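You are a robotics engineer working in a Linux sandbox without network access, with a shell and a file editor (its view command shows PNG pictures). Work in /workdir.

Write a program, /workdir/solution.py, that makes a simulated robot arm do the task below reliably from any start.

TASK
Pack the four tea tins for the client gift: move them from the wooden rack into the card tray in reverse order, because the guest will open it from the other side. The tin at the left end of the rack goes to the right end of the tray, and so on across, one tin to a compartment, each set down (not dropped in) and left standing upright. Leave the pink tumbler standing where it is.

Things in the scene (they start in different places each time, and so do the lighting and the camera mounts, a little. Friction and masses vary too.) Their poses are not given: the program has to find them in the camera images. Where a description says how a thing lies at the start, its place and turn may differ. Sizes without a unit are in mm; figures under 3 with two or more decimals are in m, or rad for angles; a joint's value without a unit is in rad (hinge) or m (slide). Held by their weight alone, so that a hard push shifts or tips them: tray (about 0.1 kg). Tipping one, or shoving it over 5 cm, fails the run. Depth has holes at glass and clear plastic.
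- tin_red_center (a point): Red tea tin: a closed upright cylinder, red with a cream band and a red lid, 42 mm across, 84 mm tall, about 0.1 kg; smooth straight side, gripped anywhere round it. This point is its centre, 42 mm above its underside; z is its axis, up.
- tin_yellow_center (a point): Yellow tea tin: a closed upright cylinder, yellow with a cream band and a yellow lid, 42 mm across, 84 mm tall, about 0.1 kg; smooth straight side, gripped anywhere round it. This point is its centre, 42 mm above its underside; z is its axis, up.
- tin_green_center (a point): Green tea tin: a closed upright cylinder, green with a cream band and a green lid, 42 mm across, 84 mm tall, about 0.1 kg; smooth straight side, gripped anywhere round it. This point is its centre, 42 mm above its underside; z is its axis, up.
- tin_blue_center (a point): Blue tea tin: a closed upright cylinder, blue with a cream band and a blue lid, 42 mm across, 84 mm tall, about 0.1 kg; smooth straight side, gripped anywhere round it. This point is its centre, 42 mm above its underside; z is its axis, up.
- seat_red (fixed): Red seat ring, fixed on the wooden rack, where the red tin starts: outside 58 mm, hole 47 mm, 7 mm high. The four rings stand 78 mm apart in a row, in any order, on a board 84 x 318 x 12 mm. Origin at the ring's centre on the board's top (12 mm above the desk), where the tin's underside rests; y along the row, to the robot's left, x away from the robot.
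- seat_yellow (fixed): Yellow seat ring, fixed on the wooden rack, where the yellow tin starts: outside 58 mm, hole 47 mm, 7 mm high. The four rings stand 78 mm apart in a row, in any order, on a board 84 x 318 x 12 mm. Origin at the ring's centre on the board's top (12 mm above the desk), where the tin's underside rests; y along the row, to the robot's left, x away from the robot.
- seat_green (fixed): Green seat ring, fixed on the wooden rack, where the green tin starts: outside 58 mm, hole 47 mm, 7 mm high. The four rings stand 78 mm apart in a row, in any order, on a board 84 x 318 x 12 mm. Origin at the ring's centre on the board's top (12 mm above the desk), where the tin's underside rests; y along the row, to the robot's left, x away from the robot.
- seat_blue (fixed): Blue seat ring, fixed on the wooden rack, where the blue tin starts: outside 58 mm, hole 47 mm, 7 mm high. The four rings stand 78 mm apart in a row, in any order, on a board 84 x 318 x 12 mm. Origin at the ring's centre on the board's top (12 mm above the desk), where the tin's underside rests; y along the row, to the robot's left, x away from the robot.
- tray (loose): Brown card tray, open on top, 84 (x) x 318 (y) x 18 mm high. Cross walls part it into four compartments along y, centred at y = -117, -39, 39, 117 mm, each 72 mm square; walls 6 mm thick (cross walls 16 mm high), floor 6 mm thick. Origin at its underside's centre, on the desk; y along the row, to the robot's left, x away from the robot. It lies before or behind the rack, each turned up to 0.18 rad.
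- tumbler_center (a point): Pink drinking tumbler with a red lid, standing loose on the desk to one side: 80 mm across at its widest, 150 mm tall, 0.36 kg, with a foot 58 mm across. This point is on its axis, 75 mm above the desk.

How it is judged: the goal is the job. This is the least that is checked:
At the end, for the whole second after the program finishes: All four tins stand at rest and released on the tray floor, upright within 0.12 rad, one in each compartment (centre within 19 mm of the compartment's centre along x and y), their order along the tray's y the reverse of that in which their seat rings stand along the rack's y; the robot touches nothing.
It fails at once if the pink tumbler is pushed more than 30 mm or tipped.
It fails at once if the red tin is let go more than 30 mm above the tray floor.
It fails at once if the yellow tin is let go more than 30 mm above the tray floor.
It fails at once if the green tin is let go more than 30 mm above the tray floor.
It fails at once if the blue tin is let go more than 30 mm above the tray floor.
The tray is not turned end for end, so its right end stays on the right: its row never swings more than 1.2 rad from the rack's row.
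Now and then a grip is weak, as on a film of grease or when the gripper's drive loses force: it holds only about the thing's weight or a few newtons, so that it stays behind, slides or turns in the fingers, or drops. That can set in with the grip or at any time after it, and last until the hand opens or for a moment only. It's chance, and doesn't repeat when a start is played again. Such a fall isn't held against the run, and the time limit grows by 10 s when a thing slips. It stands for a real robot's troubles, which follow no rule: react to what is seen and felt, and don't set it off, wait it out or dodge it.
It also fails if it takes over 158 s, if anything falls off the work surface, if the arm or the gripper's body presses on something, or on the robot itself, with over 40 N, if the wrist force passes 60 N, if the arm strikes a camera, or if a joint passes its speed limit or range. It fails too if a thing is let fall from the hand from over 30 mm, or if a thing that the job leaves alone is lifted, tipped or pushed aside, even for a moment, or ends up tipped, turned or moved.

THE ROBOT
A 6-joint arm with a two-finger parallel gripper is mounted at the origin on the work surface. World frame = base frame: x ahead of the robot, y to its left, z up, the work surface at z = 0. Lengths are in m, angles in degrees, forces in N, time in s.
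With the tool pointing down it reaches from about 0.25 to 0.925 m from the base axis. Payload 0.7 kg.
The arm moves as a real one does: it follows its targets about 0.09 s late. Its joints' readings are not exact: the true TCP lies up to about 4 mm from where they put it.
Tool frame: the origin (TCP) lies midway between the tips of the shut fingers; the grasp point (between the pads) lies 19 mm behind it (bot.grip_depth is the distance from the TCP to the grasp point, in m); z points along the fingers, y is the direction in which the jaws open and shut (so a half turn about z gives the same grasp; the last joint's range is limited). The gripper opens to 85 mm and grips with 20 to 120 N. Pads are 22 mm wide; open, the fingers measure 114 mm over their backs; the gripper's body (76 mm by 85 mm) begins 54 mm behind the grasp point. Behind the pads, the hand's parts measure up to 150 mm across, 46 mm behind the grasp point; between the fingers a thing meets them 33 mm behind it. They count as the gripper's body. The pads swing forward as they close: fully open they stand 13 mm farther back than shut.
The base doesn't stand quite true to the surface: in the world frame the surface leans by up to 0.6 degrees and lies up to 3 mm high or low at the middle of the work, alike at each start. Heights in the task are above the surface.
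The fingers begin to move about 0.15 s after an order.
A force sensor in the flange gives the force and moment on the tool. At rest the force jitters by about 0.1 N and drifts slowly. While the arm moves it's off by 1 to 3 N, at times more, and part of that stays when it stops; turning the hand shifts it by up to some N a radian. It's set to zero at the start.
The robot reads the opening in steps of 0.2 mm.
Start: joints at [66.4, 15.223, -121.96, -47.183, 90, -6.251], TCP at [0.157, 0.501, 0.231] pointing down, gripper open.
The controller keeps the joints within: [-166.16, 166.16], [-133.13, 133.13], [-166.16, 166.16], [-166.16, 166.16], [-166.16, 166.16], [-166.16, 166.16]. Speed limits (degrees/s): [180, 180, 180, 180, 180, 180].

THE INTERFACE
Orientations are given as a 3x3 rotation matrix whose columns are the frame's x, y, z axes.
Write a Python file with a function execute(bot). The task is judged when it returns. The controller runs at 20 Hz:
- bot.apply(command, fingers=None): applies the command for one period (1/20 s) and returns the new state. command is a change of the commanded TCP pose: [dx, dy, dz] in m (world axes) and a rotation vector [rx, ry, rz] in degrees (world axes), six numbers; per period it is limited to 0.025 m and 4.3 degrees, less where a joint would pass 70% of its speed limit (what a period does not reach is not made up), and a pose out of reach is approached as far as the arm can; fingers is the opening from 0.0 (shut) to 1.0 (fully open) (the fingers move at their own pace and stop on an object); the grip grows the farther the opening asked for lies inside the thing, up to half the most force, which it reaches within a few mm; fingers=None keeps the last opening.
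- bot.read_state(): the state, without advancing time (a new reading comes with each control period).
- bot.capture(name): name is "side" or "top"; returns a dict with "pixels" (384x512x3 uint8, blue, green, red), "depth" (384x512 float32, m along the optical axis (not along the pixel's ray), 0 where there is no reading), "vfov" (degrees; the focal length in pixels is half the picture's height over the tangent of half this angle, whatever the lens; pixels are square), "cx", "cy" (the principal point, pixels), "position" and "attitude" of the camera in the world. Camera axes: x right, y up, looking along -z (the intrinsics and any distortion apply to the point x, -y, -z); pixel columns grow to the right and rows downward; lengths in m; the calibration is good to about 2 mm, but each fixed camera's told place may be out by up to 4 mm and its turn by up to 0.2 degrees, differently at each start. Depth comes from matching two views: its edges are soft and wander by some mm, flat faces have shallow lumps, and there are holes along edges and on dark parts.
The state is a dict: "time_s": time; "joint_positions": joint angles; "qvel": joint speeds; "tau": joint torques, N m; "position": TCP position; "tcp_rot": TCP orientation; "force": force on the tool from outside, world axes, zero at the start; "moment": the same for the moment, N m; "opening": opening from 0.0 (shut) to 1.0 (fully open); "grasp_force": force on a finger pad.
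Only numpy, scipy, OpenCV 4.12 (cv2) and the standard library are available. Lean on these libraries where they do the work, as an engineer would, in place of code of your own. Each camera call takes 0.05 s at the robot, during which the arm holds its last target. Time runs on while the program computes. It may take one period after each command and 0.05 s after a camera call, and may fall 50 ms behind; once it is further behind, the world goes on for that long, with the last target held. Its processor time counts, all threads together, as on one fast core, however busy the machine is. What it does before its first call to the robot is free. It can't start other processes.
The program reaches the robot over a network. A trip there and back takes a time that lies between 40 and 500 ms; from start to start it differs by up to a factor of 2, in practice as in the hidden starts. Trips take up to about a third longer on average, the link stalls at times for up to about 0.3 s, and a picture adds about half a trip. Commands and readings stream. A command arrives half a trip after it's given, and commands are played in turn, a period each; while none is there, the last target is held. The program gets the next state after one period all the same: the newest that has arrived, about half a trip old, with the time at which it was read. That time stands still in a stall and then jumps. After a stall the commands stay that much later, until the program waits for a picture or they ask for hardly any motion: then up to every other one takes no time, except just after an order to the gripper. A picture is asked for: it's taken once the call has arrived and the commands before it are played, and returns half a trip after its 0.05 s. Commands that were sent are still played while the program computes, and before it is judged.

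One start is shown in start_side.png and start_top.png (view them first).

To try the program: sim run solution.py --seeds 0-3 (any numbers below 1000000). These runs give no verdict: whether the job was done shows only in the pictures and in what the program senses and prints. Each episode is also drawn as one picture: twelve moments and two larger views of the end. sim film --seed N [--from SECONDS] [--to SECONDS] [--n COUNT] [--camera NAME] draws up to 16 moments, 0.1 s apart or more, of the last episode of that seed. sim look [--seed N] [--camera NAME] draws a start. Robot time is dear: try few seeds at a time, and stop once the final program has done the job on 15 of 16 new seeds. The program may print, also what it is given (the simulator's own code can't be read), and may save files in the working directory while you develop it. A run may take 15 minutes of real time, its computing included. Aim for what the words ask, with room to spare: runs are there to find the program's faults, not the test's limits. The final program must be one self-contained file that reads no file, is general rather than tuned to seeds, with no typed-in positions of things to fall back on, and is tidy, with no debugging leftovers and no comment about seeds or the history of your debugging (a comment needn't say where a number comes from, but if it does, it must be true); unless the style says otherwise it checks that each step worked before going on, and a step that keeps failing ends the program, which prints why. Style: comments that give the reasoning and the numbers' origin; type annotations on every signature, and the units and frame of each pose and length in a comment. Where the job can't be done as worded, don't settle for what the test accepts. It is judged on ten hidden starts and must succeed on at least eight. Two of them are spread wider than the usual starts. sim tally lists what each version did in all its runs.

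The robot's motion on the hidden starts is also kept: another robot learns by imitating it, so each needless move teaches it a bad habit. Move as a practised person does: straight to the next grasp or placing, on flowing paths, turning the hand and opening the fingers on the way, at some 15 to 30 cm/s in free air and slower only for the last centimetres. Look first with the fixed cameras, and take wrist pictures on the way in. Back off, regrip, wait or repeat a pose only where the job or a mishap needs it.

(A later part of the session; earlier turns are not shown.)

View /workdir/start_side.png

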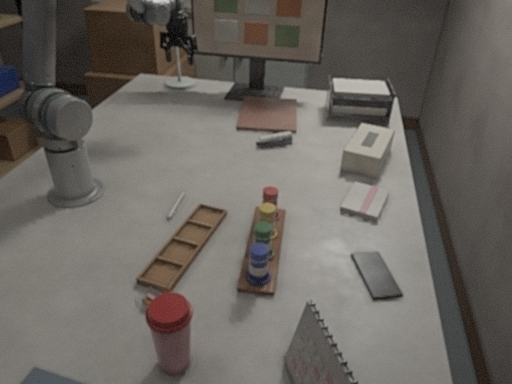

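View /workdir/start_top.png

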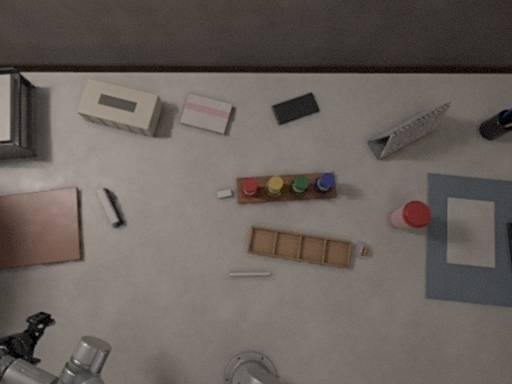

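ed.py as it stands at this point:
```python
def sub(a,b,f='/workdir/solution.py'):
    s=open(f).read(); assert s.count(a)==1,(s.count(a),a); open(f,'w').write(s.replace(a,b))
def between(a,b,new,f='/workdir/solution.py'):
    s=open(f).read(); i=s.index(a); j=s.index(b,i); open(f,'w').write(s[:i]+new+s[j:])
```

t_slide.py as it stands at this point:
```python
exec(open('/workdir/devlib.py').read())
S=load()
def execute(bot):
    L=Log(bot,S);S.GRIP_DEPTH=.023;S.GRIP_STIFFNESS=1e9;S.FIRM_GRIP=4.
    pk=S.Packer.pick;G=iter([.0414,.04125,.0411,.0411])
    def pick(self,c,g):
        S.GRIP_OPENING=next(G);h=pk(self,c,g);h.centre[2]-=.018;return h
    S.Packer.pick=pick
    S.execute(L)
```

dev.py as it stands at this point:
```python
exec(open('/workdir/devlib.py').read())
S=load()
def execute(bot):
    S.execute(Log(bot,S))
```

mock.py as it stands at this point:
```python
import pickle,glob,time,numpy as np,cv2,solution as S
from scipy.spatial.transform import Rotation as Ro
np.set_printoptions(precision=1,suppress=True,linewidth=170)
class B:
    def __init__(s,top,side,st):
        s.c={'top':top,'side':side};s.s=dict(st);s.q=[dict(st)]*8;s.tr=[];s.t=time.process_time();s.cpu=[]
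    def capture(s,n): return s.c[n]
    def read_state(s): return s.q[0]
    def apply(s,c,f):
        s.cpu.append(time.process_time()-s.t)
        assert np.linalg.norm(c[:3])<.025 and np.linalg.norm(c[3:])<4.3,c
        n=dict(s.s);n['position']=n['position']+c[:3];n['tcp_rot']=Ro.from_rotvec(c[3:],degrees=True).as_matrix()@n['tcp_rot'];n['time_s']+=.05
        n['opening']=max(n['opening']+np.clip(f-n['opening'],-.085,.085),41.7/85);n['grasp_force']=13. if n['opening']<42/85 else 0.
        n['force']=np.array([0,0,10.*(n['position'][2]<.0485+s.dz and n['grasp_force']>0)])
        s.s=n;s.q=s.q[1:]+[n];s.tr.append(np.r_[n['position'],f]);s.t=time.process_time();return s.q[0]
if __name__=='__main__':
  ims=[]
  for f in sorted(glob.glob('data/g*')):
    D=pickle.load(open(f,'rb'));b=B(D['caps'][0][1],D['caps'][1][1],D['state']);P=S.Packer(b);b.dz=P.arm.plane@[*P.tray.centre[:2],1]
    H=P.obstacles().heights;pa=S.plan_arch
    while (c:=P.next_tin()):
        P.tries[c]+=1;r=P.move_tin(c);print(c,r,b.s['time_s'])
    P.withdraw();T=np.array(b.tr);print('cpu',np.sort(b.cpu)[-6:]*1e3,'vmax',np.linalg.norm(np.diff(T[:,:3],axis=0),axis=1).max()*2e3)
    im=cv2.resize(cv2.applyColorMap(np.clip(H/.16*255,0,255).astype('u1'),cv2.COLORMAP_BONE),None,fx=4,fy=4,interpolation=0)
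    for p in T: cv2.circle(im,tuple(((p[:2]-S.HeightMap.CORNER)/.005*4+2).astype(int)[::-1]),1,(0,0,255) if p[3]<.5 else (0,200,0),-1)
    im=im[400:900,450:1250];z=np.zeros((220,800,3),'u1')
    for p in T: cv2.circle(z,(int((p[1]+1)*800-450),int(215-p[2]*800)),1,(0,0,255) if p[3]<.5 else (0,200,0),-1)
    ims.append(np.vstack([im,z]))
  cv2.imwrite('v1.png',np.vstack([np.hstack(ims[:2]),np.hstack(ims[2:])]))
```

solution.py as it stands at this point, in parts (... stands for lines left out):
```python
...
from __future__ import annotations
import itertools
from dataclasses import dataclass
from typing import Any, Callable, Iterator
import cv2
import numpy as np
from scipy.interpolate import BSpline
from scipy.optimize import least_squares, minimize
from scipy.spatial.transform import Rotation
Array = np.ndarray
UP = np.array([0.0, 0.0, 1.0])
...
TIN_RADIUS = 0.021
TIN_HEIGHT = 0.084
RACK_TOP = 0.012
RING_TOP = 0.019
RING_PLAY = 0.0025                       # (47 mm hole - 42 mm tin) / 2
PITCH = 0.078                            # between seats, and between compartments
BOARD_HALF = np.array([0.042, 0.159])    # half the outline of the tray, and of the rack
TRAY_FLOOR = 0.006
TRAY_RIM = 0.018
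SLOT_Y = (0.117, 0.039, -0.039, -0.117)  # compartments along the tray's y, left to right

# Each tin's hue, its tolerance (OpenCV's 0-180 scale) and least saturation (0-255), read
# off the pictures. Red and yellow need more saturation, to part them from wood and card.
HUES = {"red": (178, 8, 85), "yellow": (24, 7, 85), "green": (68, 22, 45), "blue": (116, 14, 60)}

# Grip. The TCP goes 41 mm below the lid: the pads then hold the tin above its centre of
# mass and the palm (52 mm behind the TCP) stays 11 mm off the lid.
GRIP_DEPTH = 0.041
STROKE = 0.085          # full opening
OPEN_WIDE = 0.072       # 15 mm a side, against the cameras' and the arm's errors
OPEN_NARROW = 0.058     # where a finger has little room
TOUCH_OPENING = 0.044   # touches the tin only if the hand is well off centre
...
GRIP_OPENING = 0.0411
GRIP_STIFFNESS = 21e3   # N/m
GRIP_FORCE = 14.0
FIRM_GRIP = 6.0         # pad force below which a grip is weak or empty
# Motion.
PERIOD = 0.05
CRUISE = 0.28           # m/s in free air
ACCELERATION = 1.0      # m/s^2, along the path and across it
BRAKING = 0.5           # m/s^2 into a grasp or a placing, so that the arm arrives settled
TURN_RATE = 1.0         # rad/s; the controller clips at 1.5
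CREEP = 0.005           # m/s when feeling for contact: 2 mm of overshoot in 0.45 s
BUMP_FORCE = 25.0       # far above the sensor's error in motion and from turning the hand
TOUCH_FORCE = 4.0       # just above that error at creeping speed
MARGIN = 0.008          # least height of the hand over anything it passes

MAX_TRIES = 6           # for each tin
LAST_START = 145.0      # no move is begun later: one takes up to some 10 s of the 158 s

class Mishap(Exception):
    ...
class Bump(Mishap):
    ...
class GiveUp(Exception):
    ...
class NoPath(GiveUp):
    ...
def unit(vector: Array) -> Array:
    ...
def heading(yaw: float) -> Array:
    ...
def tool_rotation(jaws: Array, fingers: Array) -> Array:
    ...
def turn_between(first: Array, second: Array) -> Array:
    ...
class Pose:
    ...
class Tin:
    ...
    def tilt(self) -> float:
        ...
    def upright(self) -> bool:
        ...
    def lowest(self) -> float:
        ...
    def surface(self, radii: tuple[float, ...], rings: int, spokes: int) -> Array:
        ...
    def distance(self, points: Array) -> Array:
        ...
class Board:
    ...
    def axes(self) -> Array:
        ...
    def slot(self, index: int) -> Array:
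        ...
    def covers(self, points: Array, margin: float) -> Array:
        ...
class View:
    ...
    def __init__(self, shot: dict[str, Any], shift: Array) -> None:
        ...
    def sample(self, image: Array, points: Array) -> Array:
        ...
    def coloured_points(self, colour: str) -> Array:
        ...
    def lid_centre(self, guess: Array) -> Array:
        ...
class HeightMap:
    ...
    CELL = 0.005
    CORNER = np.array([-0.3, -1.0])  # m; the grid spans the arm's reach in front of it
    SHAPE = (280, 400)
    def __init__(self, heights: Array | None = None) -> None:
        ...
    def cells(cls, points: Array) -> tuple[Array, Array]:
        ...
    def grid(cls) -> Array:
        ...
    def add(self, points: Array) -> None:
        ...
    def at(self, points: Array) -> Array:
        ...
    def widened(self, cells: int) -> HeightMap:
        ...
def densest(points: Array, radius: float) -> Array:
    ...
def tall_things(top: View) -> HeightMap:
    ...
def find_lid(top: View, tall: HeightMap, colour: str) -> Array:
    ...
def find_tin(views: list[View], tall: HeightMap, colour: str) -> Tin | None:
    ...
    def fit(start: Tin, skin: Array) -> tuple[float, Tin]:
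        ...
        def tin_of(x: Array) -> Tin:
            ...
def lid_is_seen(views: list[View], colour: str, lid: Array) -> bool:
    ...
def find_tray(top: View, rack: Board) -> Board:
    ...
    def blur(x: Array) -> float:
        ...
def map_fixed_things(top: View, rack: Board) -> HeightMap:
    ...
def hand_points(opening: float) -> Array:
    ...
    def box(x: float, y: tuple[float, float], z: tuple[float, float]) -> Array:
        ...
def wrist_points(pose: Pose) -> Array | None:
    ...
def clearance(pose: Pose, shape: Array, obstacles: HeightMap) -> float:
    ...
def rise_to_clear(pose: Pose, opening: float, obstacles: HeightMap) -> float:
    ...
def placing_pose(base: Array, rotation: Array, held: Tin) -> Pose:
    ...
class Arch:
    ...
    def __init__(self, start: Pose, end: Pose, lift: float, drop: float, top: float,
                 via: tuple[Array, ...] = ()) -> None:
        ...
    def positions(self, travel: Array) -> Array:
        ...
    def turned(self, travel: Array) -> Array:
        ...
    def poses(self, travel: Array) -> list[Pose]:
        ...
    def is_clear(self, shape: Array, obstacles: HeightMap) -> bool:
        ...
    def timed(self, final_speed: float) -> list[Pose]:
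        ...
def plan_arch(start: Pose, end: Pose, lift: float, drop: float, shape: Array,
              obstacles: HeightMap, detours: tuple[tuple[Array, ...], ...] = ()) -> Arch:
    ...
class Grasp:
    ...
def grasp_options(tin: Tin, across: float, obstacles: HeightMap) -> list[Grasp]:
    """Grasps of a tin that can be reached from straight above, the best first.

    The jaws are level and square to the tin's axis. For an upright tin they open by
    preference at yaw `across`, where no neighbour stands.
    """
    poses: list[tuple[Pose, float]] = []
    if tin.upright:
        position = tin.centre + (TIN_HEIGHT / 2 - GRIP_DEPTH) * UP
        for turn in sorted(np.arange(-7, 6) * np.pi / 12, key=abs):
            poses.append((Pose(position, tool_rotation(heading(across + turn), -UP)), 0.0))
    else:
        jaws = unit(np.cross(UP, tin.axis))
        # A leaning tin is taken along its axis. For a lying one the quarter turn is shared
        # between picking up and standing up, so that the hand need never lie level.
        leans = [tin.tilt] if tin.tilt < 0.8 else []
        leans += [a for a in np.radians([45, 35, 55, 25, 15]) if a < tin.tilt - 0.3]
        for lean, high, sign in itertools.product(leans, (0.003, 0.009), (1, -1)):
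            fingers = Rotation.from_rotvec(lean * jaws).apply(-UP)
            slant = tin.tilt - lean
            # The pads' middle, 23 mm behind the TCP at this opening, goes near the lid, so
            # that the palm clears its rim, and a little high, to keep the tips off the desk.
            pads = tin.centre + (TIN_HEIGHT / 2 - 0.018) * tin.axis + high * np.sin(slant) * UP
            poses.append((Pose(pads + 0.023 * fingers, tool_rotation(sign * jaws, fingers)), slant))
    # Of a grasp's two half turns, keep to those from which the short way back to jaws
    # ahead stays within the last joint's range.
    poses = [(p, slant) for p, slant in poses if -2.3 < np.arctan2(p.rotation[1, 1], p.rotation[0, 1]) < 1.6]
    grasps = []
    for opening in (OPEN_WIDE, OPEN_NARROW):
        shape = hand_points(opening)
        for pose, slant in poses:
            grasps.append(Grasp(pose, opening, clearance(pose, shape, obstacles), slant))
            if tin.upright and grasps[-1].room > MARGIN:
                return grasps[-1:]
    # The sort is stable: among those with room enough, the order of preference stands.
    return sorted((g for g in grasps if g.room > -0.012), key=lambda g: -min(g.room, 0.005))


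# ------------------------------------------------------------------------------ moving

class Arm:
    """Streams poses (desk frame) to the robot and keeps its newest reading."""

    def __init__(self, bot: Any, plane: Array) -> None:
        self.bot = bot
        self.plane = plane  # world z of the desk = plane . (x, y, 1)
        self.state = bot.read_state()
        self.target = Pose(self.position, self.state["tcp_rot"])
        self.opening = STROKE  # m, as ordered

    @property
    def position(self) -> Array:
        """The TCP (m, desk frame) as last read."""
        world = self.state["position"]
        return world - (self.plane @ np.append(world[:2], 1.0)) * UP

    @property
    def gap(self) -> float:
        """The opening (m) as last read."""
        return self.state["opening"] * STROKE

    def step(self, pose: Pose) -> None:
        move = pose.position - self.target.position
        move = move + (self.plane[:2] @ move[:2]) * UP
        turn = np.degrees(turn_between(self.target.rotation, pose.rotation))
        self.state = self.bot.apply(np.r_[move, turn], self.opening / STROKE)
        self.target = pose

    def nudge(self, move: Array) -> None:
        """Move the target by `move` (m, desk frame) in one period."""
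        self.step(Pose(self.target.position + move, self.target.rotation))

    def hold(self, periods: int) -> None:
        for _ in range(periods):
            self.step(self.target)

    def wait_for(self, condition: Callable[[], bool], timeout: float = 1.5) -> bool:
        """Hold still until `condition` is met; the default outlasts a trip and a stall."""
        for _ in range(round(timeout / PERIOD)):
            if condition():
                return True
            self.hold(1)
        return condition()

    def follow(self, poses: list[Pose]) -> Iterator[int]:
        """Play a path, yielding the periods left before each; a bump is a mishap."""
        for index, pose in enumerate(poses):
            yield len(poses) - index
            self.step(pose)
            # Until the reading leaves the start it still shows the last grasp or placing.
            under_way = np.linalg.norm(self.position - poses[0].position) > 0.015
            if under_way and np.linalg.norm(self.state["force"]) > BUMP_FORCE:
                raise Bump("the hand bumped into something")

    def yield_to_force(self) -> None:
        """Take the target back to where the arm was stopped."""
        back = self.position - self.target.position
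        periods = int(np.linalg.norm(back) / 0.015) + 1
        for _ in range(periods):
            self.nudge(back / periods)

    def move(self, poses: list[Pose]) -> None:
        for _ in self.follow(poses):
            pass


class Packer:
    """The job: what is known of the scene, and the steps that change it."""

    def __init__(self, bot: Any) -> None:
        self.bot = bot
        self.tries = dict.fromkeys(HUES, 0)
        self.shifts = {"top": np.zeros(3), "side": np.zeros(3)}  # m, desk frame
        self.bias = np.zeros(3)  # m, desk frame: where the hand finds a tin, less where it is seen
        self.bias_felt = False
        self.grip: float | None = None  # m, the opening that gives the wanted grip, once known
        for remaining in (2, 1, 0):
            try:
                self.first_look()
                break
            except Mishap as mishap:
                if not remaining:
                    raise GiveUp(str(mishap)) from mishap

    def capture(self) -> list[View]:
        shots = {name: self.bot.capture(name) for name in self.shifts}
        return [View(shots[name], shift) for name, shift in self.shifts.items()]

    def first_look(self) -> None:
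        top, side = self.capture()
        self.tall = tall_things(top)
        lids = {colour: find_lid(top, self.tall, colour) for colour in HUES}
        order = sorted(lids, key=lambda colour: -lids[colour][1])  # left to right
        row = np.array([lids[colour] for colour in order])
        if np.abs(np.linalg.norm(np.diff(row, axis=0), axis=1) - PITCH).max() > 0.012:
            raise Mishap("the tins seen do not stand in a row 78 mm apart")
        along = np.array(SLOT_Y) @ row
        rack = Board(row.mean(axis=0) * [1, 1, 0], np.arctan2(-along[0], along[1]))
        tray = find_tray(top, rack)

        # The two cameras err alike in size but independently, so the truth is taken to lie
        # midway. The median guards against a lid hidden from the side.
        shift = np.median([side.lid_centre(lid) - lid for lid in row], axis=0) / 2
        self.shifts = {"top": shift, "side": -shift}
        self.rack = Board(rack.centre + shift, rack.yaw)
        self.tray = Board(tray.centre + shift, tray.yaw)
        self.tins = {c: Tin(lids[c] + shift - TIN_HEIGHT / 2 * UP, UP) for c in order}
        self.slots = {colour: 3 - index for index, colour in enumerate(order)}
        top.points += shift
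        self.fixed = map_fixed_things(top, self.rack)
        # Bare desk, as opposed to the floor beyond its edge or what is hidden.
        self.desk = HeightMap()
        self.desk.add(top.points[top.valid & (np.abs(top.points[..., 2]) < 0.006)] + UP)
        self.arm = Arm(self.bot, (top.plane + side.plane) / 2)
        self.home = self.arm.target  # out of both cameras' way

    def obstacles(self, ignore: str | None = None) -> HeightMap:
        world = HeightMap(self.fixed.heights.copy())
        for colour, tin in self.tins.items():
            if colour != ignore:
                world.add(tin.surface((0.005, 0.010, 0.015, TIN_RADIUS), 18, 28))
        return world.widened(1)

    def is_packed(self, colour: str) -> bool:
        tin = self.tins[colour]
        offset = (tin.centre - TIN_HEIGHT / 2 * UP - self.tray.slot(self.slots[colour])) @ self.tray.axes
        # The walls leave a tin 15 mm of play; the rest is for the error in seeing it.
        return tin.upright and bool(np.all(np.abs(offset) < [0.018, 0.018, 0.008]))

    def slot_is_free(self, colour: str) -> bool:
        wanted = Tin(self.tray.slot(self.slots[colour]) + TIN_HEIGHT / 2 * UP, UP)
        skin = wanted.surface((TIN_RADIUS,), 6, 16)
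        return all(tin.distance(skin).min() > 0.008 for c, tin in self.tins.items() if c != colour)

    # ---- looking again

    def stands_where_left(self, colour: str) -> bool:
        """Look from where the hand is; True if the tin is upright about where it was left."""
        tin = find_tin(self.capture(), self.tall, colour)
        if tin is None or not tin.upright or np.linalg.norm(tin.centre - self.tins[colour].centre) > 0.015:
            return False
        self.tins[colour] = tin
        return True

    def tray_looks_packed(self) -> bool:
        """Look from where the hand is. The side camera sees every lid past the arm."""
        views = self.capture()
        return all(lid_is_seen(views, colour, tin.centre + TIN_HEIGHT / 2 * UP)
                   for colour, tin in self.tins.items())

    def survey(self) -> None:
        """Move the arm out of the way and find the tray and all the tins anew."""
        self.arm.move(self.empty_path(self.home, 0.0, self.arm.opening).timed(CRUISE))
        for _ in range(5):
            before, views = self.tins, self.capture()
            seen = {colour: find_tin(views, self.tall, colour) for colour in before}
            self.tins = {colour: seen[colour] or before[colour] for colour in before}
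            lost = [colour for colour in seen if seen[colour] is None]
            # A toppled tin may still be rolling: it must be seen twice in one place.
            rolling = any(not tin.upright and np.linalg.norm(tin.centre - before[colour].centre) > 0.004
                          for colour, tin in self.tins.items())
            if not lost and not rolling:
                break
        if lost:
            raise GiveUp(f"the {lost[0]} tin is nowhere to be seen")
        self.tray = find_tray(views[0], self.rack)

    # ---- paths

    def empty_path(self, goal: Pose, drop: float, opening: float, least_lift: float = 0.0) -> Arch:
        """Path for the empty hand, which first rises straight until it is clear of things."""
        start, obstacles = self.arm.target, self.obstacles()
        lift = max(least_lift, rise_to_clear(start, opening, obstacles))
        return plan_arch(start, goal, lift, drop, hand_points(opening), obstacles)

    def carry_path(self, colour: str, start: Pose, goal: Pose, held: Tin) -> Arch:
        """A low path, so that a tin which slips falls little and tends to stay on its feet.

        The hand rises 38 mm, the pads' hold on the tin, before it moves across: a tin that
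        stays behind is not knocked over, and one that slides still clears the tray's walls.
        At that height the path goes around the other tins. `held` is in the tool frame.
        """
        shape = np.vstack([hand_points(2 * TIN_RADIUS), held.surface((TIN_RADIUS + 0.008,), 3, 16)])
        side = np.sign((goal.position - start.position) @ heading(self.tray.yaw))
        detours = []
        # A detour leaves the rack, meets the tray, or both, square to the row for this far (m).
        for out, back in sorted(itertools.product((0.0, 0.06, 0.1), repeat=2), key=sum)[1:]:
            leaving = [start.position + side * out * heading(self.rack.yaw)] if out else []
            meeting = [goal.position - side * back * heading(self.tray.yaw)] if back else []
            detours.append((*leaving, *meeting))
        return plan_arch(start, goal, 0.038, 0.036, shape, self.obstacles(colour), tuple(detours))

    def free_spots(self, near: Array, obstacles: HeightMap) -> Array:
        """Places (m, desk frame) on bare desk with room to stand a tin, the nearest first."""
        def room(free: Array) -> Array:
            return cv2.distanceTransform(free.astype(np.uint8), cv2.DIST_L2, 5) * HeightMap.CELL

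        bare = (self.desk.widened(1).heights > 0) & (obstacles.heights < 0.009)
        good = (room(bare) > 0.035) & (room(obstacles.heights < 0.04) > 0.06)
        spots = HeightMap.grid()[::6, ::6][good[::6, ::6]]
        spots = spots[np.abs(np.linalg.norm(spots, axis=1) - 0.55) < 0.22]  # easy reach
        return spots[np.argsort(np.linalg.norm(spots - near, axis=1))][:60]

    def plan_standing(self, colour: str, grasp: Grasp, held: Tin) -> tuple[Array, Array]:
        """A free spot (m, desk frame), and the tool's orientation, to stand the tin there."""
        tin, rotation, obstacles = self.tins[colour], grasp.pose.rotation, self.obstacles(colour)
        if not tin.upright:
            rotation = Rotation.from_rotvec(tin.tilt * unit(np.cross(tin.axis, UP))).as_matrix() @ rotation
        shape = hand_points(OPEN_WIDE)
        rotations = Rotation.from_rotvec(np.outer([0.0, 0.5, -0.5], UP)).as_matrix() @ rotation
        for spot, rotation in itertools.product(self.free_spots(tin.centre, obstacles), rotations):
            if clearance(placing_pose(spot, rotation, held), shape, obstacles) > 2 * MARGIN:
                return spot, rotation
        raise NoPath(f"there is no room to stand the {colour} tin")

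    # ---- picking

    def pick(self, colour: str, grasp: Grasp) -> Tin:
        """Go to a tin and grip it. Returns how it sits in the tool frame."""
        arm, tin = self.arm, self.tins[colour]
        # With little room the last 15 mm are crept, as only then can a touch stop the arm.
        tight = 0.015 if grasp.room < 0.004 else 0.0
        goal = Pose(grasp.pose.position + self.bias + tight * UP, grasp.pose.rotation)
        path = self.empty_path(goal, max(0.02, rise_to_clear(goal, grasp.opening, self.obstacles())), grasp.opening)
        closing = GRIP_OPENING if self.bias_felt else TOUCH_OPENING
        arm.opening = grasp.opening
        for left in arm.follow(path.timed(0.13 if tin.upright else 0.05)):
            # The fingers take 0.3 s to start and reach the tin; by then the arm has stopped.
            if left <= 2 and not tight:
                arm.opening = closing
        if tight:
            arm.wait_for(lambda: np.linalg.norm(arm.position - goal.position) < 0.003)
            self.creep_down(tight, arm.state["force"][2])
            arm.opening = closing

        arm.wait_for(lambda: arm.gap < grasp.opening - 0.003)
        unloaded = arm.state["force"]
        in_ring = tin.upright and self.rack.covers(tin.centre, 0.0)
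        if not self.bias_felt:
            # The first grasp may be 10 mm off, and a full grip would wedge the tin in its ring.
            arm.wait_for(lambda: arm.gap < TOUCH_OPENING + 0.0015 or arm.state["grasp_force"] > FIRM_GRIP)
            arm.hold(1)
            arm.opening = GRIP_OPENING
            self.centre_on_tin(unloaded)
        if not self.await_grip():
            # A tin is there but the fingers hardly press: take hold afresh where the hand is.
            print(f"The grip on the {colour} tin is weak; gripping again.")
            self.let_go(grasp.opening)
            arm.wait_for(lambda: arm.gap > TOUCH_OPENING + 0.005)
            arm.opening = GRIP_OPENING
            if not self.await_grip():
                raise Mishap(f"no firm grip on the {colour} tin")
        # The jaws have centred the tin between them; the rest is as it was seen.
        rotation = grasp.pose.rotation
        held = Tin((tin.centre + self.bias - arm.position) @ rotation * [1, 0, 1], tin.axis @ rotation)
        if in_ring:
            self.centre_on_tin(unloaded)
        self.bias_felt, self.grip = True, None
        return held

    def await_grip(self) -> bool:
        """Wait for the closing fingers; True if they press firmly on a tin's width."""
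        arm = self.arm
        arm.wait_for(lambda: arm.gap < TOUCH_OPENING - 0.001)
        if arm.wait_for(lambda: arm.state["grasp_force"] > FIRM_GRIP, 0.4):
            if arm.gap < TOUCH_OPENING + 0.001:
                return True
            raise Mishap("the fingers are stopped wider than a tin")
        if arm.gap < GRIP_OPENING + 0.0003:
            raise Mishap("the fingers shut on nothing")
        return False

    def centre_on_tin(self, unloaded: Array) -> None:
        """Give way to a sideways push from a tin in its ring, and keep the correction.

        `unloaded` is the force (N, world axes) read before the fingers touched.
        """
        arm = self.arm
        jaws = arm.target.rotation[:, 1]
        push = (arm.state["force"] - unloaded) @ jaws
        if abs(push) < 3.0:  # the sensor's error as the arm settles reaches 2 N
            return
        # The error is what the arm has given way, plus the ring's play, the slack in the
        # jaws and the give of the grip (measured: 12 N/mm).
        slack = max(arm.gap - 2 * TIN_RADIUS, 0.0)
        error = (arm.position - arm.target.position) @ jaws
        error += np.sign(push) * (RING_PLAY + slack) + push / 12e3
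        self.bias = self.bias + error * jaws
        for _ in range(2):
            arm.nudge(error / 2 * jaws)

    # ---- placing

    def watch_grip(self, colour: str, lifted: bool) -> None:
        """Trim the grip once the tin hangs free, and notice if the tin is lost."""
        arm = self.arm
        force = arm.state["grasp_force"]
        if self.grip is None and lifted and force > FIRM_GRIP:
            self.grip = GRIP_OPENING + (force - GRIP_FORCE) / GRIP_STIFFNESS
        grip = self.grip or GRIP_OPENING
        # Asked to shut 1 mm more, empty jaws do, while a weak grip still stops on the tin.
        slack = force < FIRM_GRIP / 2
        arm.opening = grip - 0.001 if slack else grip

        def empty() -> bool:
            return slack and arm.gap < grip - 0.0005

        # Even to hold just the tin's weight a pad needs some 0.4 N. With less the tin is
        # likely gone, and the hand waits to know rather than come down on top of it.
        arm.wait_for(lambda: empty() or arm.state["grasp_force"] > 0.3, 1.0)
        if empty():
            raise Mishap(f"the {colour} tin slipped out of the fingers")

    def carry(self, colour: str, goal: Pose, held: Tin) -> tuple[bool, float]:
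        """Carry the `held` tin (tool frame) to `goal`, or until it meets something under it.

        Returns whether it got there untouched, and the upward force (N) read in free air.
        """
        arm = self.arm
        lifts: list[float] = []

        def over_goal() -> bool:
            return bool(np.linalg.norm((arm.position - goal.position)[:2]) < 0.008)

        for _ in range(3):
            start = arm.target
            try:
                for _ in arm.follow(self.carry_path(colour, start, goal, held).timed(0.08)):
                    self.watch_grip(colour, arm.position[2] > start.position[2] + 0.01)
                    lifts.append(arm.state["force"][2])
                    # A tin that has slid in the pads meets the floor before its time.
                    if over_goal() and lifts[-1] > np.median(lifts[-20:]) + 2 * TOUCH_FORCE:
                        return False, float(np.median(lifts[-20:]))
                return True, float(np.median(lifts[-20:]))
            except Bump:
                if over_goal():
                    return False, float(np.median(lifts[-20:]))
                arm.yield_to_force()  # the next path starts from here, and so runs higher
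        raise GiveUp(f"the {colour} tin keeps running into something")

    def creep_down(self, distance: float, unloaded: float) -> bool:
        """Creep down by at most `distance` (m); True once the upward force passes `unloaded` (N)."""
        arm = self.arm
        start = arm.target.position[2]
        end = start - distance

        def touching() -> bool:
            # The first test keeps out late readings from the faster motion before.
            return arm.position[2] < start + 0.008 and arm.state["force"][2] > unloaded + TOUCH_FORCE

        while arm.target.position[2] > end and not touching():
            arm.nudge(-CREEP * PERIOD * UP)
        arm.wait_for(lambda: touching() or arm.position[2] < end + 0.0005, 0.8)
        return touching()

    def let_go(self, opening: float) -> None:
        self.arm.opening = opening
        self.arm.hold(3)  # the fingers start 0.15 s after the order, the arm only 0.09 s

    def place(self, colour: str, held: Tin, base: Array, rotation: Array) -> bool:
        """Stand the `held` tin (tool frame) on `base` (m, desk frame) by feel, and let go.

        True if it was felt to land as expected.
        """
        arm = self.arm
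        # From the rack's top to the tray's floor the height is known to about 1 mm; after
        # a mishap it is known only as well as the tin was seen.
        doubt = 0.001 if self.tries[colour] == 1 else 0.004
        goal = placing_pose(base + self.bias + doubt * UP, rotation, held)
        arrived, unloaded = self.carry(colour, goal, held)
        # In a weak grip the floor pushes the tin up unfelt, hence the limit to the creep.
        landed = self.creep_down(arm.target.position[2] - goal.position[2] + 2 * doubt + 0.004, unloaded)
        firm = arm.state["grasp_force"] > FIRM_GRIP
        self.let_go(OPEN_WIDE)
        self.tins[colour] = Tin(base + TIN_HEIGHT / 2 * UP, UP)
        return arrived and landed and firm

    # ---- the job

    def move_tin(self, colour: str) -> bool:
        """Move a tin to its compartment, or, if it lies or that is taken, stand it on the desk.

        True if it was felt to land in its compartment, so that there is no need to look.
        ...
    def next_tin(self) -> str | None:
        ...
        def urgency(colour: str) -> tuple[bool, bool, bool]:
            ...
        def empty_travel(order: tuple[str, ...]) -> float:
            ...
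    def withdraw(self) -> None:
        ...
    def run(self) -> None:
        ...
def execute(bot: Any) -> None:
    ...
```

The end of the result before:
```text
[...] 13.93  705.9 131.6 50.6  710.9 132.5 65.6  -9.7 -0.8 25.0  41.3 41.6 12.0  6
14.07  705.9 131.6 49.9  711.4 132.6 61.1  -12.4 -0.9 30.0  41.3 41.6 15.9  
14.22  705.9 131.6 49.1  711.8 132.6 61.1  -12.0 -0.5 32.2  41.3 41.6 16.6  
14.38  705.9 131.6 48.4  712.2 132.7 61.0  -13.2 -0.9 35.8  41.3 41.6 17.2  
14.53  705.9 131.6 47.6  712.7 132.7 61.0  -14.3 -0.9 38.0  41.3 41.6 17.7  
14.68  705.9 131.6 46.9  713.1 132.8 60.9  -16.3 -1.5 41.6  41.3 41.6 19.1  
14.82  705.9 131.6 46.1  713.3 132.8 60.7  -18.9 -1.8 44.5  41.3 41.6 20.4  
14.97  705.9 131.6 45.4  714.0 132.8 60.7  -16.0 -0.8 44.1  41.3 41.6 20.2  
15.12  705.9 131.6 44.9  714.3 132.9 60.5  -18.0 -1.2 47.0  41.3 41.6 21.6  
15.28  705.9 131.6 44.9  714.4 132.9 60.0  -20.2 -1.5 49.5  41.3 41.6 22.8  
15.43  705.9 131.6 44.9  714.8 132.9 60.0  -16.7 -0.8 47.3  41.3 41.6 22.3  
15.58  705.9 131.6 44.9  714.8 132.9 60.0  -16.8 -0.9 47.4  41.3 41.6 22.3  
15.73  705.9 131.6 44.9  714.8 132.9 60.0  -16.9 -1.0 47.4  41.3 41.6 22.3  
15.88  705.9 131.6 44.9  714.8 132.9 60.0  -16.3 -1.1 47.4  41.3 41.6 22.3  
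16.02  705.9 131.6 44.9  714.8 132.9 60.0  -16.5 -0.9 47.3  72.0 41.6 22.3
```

```bash
cd /workdir; cat > t_depth.py <<'E'
exec(open('/workdir/devlib.py').read())
S=load()
def execute(bot):
    L=Log(bot,S);P=S.Packer(L);a=P.arm;c=P.next_tin()
    g=S.grasp_options(P.tins[c],P.rack.yaw,P.obstacles(c))[0];P.pick(c,g);P.let_go(.06);a.hold(6)
    p0=a.target.position.copy()
    def go(p,n):
        d=(p-a.target.position)/n
        for _ in range(n): a.nudge(d)
    for up in (0,3,6,9,12,16,20,25,30):
        go(p0+up/1e3*S.UP,4);a.hold(6);a.opening=.0411;a.hold(14);n0=a.state['grasp_force'];g0=a.gap
        go(p0+(up+5)/1e3*S.UP,4);a.hold(12);print(up,'closed %.2f lifted %.2f gap %.2f %.2f'%(n0,a.state['grasp_force'],g0*1e3,a.gap*1e3))
        go(p0+up/1e3*S.UP,4);a.hold(2);P.let_go(.055);a.hold(2)
E
sim run t_depth.py --seeds 1; for f in 66359056214 66431989874 66130802488 66457747635; do echo $f; awk '/^# /{if($2=="place"){on=1;s="";p=-1} if($2=="creep_down"){on=0;print s}} !/^#/&&on{if($13!=p){s=s" "$13;p=$13}}' data/r$f.txt; done
```

```text
seed 1: ran (30.28 s, 0.22 s of it while the program computed)
  peaks (forces smoothed over 0.04 s; joint_speed as a share of its limit): {'wrist_N': 2.72, 'joint_speed': 0.28}
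  printed:
    log 66272538243
       centre push [-0.1 -0.2  0. ] bias [0. 0. 0.] grip 0.0
       centre push [-0.1  0.8  1.7] bias [0. 0. 0.] grip 15.9
    1.1-5.3 pick red [-0.3 -0.   1.7]
    0 closed 16.03 lifted 16.07 gap 41.34 41.34
    3 closed 16.05 lifted 16.10 gap 41.34 41.34
    6 closed 15.50 lifted 15.56 gap 41.34 41.34
    9 closed 14.79 lifted 14.82 gap 41.34 41.34
    12 closed 14.05 lifted 14.08 gap 41.34 41.34
    16 closed 12.94 lifted 12.95 gap 41.34 41.34
    20 closed 11.93 lifted 11.91 gap 41.34 41.34
    25 closed 10.42 lifted 10.42 gap 41.34 41.34
    30 closed 8.69 lifted 8.69 gap 41.34 41.34
seed 1 drawn, picture: /workdir/pics/film_18_1.png
1 run
66359056214
 16.0 16.1
 16.0 16.1 16.2
 16.0 16.1 16.2
 16.0 16.1 16.2 16.1 16.2
66431989874
 16.0 16.1
 16.1 16.5 16.0 16.2 16.3
 16.0 16.2 16.4 16.1
 15.9 16.1 16.3 16.0 16.3
66130802488
 16.5 16.2 16.3 16.4 16.6 16.7
 16.0 16.1 16.2 16.4
 16.0 16.1
 16.0 16.1 16.0 16.1 16.2
66457747635
 16.1
 16.1 16.5 16.6 16.0 16.1
 16.6 16.4 16.5 16.7 16.5 16.6 16.4 16.7
 16.1 16.4 16.0 16.5 17.3 16.5
```

```bash
cd /workdir; python3 - <<'E'
from ed import *
between('# Grip. The TCP','# Motion.','''# Grip. The TCP goes 38 mm below the lid: the pads then hold the tin above its centre of
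# mass and the palm (52 mm behind the TCP) stays 14 mm off the lid.
GRIP_DEPTH = 0.038
PAD_HOLD = 0.035        # length of tin between the pads, and so the most it can slide
STROKE = 0.085          # full opening
OPEN_WIDE = 0.072       # 15 mm a side, against the cameras' and the arm's errors
OPEN_NARROW = 0.058     # where a finger has little room
TOUCH_OPENING = 0.044   # touches the tin only if the hand is well off centre
GRIP_OPENING = 0.0411   # measured to give 16 N a pad: ample for a 1 N tin, and wedges little
FIRM_GRIP = 6.0         # pad force below which a grip is weak or empty
# Measured: the pad force keeps within about 0.5 N in a carry, and falls by 0.26 N for each
# mm that the tin sits farther out in the pads.
SLIDE_SIGN = 0.55

''')
between('CREEP = ','BUMP_FORCE','''# The arm is stiff (measured: 5 to 15 N for each mm that it is held back) and a touch is
# known only some 0.45 s later, so contact is sought slowly and never far past the reading.
CREEP = 0.005           # m/s, where the height of the contact is known
SEARCH = 0.014          # m/s, where it is not
LEAD = 0.006            # most that the target may run ahead of the last reading
''')
sub('''        self.grip: float | None = None  # m, the opening that gives the wanted grip, once known
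''','')
sub("self.bias_felt, self.grip = True, None","self.bias_felt = True")
sub('''        for index, pose in enumerate(poses):
''','''        start = self.position
        for index, pose in enumerate(poses):
''')
sub("self.position - poses[0].position","self.position - start")
sub("The hand rises 38 mm, the pads' hold on the tin, before it moves across: a tin that","The hand rises by the pads' hold on the tin before it moves across: a tin that")
sub("goal, 0.038, 0.036, shape","goal, PAD_HOLD, PAD_HOLD, shape")
sub("self.creep_down(tight, arm.state[\"force\"][2])","self.creep_down(tight, arm.state[\"force\"][2], SEARCH)")
between('    def watch_grip','    def let_go','''    def check_held(self, colour: str) -> None:
        """Tell a weak grip from an empty one: asked to shut 1 mm more, only empty jaws do."""
        arm = self.arm
        slack = arm.state["grasp_force"] < FIRM_GRIP / 2
        arm.opening = GRIP_OPENING - 0.001 if slack else GRIP_OPENING

        def empty() -> bool:
            return slack and arm.gap < GRIP_OPENING - 0.0005

        # Even to hold just the tin's weight a pad needs some 0.4 N. With less the tin is
        # likely gone, and the hand waits to know rather than come down on top of it.
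        arm.wait_for(lambda: empty() or arm.state["grasp_force"] > 0.3, 1.0)
        if empty():
            raise Mishap(f"the {colour} tin slipped out of the fingers")

    def carry(self, colour: str, goal: Pose, held: Tin) -> tuple[bool, float]:
        """Carry the `held` tin (tool frame) to `goal`.

        A tin that has slid in the pads would meet the floor early and hard, so at any sign
        of that the hand stops on its way down, PAD_HOLD above the goal if it still can.
        Returns whether the grip stayed sound, and the upward force (N) read in free air.
        """
        arm = self.arm
        picked_at = arm.position[2]
        at_rest: list[float] = []
        lifts = [arm.state["force"][2]]
        sound = True

        def coming_down() -> bool:
            offset = arm.target.position - goal.position
            return bool(np.linalg.norm(offset[:2]) < 0.002 and offset[2] < PAD_HOLD + 0.004)

        for _ in range(3):
            try:
                for _ in arm.follow(self.carry_path(colour, arm.target, goal, held).timed(0.08)):
                    self.check_held(colour)
                    pad = arm.state["grasp_force"]
                    if len(lifts) == len(at_rest) + 1 and arm.position[2] < picked_at + 0.001:
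                        at_rest.append(pad)  # the readings lag, so the first show the grip at rest
                    lifts.append(arm.state["force"][2])
                    # The first two readings may show the grip still building up.
                    sound &= pad > max(FIRM_GRIP, min(at_rest[2:], default=0.0) - SLIDE_SIGN)
                    if not sound and coming_down():
                        break
                return sound, float(np.median(lifts[-20:]))
            except Bump:
                if coming_down():
                    return False, float(np.median(lifts[-20:]))
                sound = False
                arm.yield_to_force()  # the next path starts from here, and so runs higher
        raise GiveUp(f"the {colour} tin keeps running into something")

    def creep_down(self, distance: float, unloaded: float, speed: float) -> bool:
        """Go down at `speed` (m/s) by at most `distance` (m); True if a touch is felt.

        `unloaded` is the upward force (N) read in free air.
        """
        arm = self.arm
        start = arm.target.position[2]
        end = start - distance

        def touching() -> bool:
            # Late readings from the faster motion before err more.
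            creeping = arm.position[2] < start + 0.008
            return arm.state["force"][2] > unloaded + TOUCH_FORCE * (1 if creeping else 3)

        for _ in range(round((2 * distance / speed + 1.5) / PERIOD)):
            if touching() or arm.position[2] < end + 0.001:
                break
            # The first 2 mm need no reading, so that the motion before runs on unbroken.
            lowest = max(end, min(arm.position[2] - LEAD, start - 0.002))
            arm.nudge(-np.clip(arm.target.position[2] - lowest, 0.0, speed * PERIOD) * UP)
        return touching()

''')
sub('''        self.arm.opening = opening
        self.arm.hold(3)  # the fingers start 0.15 s after the order, the arm only 0.09 s
''','''        """Open the fingers, meanwhile taking off any press, so that the hand does not spring."""
        arm = self.arm
        arm.opening = opening
        press = max(arm.position[2] - arm.target.position[2], 0.0)
        for _ in range(3):  # the fingers start 0.15 s after the order, the arm only 0.09 s
            arm.nudge(min(press, 0.015) / 3 * UP)
''')
between('''        doubt = 0.001 if''','''    # ---- the job''','''        doubt = 0.0005 if self.tries[colour] == 1 else 0.004
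        goal = placing_pose(base + self.bias + doubt * UP, rotation, held)
        sound, unloaded = self.carry(colour, goal, held)
        if not sound:
            print(f"The {colour} tin may have slid in the fingers; feeling for the floor.")
        # In a weak grip the floor pushes the tin up unfelt, hence the limit to the creep.
        distance = arm.target.position[2] - goal.position[2] + 2 * doubt + 0.006
        landed = self.creep_down(distance, unloaded, CREEP if sound else SEARCH)
        expected = abs(arm.position[2] - goal.position[2] + doubt) < doubt + 0.004
        self.let_go(OPEN_WIDE)
        self.tins[colour] = Tin(base + TIN_HEIGHT / 2 * UP, UP)
        return sound and landed and expected

''')
sub("0.0485+s.dz" if 0 else "n['position'][2]<.0485+s.dz","n['position'][2]<.0515+s.dz",'mock.py')
E
cat > t_slide.py <<'E'
# Emulates a slide: the tin is gripped shallower than the program believes, and until lift-off the pad force is reported as for a full grip.
exec(open('/workdir/devlib.py').read())
S=load()
def execute(bot):
    L=Log(bot,S);pk=S.Packer.pick;G=iter([.018,.004,.028,.009]);st={'z':None};ap=L.apply
    def apply(c,f=None):
        r=dict(ap(c,f))
        if st['z'] is not None:
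            if r['position'][2]<st['z']+.004: r['grasp_force']=16.
            else: st['z']=None
        return r
    L.apply=apply
    def pick(self,c,g):
        d=next(G,0);g.pose.position[2]+=d;h=pk(self,c,g);h.centre[2]-=d;st['z']=self.arm.state['position'][2];self.arm.state['grasp_force']=16.;return h
    S.Packer.pick=pick
    S.execute(L)
E
OMP_NUM_THREADS=1 OPENBLAS_NUM_THREADS=1 python3 mock.py | grep -c True; sim run t_slide.py --seeds 5 | tee out.txt; for i in $(grep -o 'log [0-9]*' out.txt | cut -c5-); do echo $i; awk '$1!="#"{f=sqrt($8^2+$9^2+$10^2); if(f>18)print}' data/r$i.txt | cut -c1-76 | awk 'NR%3==0'; done
```

```text
16
seed 5: ran (45.21 s, 0.51 s of it while the program computed)
  peaks (forces smoothed over 0.04 s; joint_speed as a share of its limit): {'wrist_N': 52.51, 'joint_speed': 0.36}
  printed:
    log 110612866
       centre push [-0.4  0.7  0.1] bias [0. 0. 0.] grip 0.0
       centre push [-0.7  0.7  1.5] bias [0. 0. 0.] grip 10.1
    1.2-5.3 pick blue [-0.2 -0.  22.7]
    The blue tin may have slid in the fingers; feeling for the floor.
       creep True touch at -17.7 mm, cmd -23.4 grip 11.2
    5.3-8.7 place blue False
    8.7-9.8 withdraw  None
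    9.8-9.8 stands_where_left blue True
       centre push [-0.5  0.   1.4] bias [0. 0. 0.] grip 13.9
    9.8-13.1 pick yellow [ 0.4 -0.   9.1]
    The yellow tin may have slid in the fingers; feeling for the floor.
       creep True touch at -31.6 mm, cmd -37.0 grip 14.7
    13.1-17.6 place yellow False
    17.6-18.8 withdraw  None
    18.8-18.8 stands_where_left yellow True
    Mishap: the fingers shut on nothing.
    22.3-23.3 withdraw  None
    23.3-23.3 stands_where_left green True
       centre push [-2.7  0.8  3.8] bias [0. 0. 0.] grip 7.8
    23.3-25.9 pick green [-0.  -0.  14.2]
    The green tin may have slid in the fingers; feeling for the floor.
       creep True touch at -32.3 mm, cmd -38.1 grip 16.8
    25.9-30.7 place green False
    30.7-31.8 withdraw  None
    31.8-31.8 stands_where_left green True
       centre push [-1.5 -0.4  1.6] bias [0. 0. 0.] grip 15.0
    31.8-35.1 pick red [ 0.3 -0.   5.1]
    The red tin may have slid in the fingers; feeling for the floor.
       creep True touch at -38.5 mm, cmd -44.2 grip 16.5
    35.1-40.8 place red False
    40.8-42.0 withdraw  None
    42.0-42.0 stands_where_left red True
    42.0-42.0 tray_looks_packed  True
    Done: all four tins are seen upright in their compartments.
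seed 5 drawn, picture: /workdir/pics/film_19_5.png
1 run
110612866
8.84  451.5 141.3 77.8  453.6 142.1 71.5  -10.5 -1.6 29.7  72.0 41.3 14.3  1
8.99  451.5 141.3 103.9  454.1 142.4 71.4  -11.1 -2.4 31.4  72.0 41.3 15.5  
17.75  464.3 217.5 64.4  466.4 218.8 58.3  -11.0 -3.9 28.9  72.0 41.3 18.4  
17.90  464.3 217.5 90.5  466.9 218.9 58.2  -11.6 -4.2 29.7  72.0 41.3 19.5  
30.73  438.5 64.2 62.2  439.8 64.6 61.9  -12.1 0.8 30.6  72.0 41.3 19.1  1 3
30.88  438.5 64.2 74.1  440.5 64.6 61.8  -19.4 -0.4 49.1  72.0 41.3 21.7  1 
40.80  477.4 294.6 54.6  478.9 295.7 54.5  -7.0 -4.0 21.3  72.0 41.3 17.8  2
40.95  477.4 294.6 66.5  479.8 296.2 54.3  -13.7 -6.7 34.8  72.0 41.3 20.7
```

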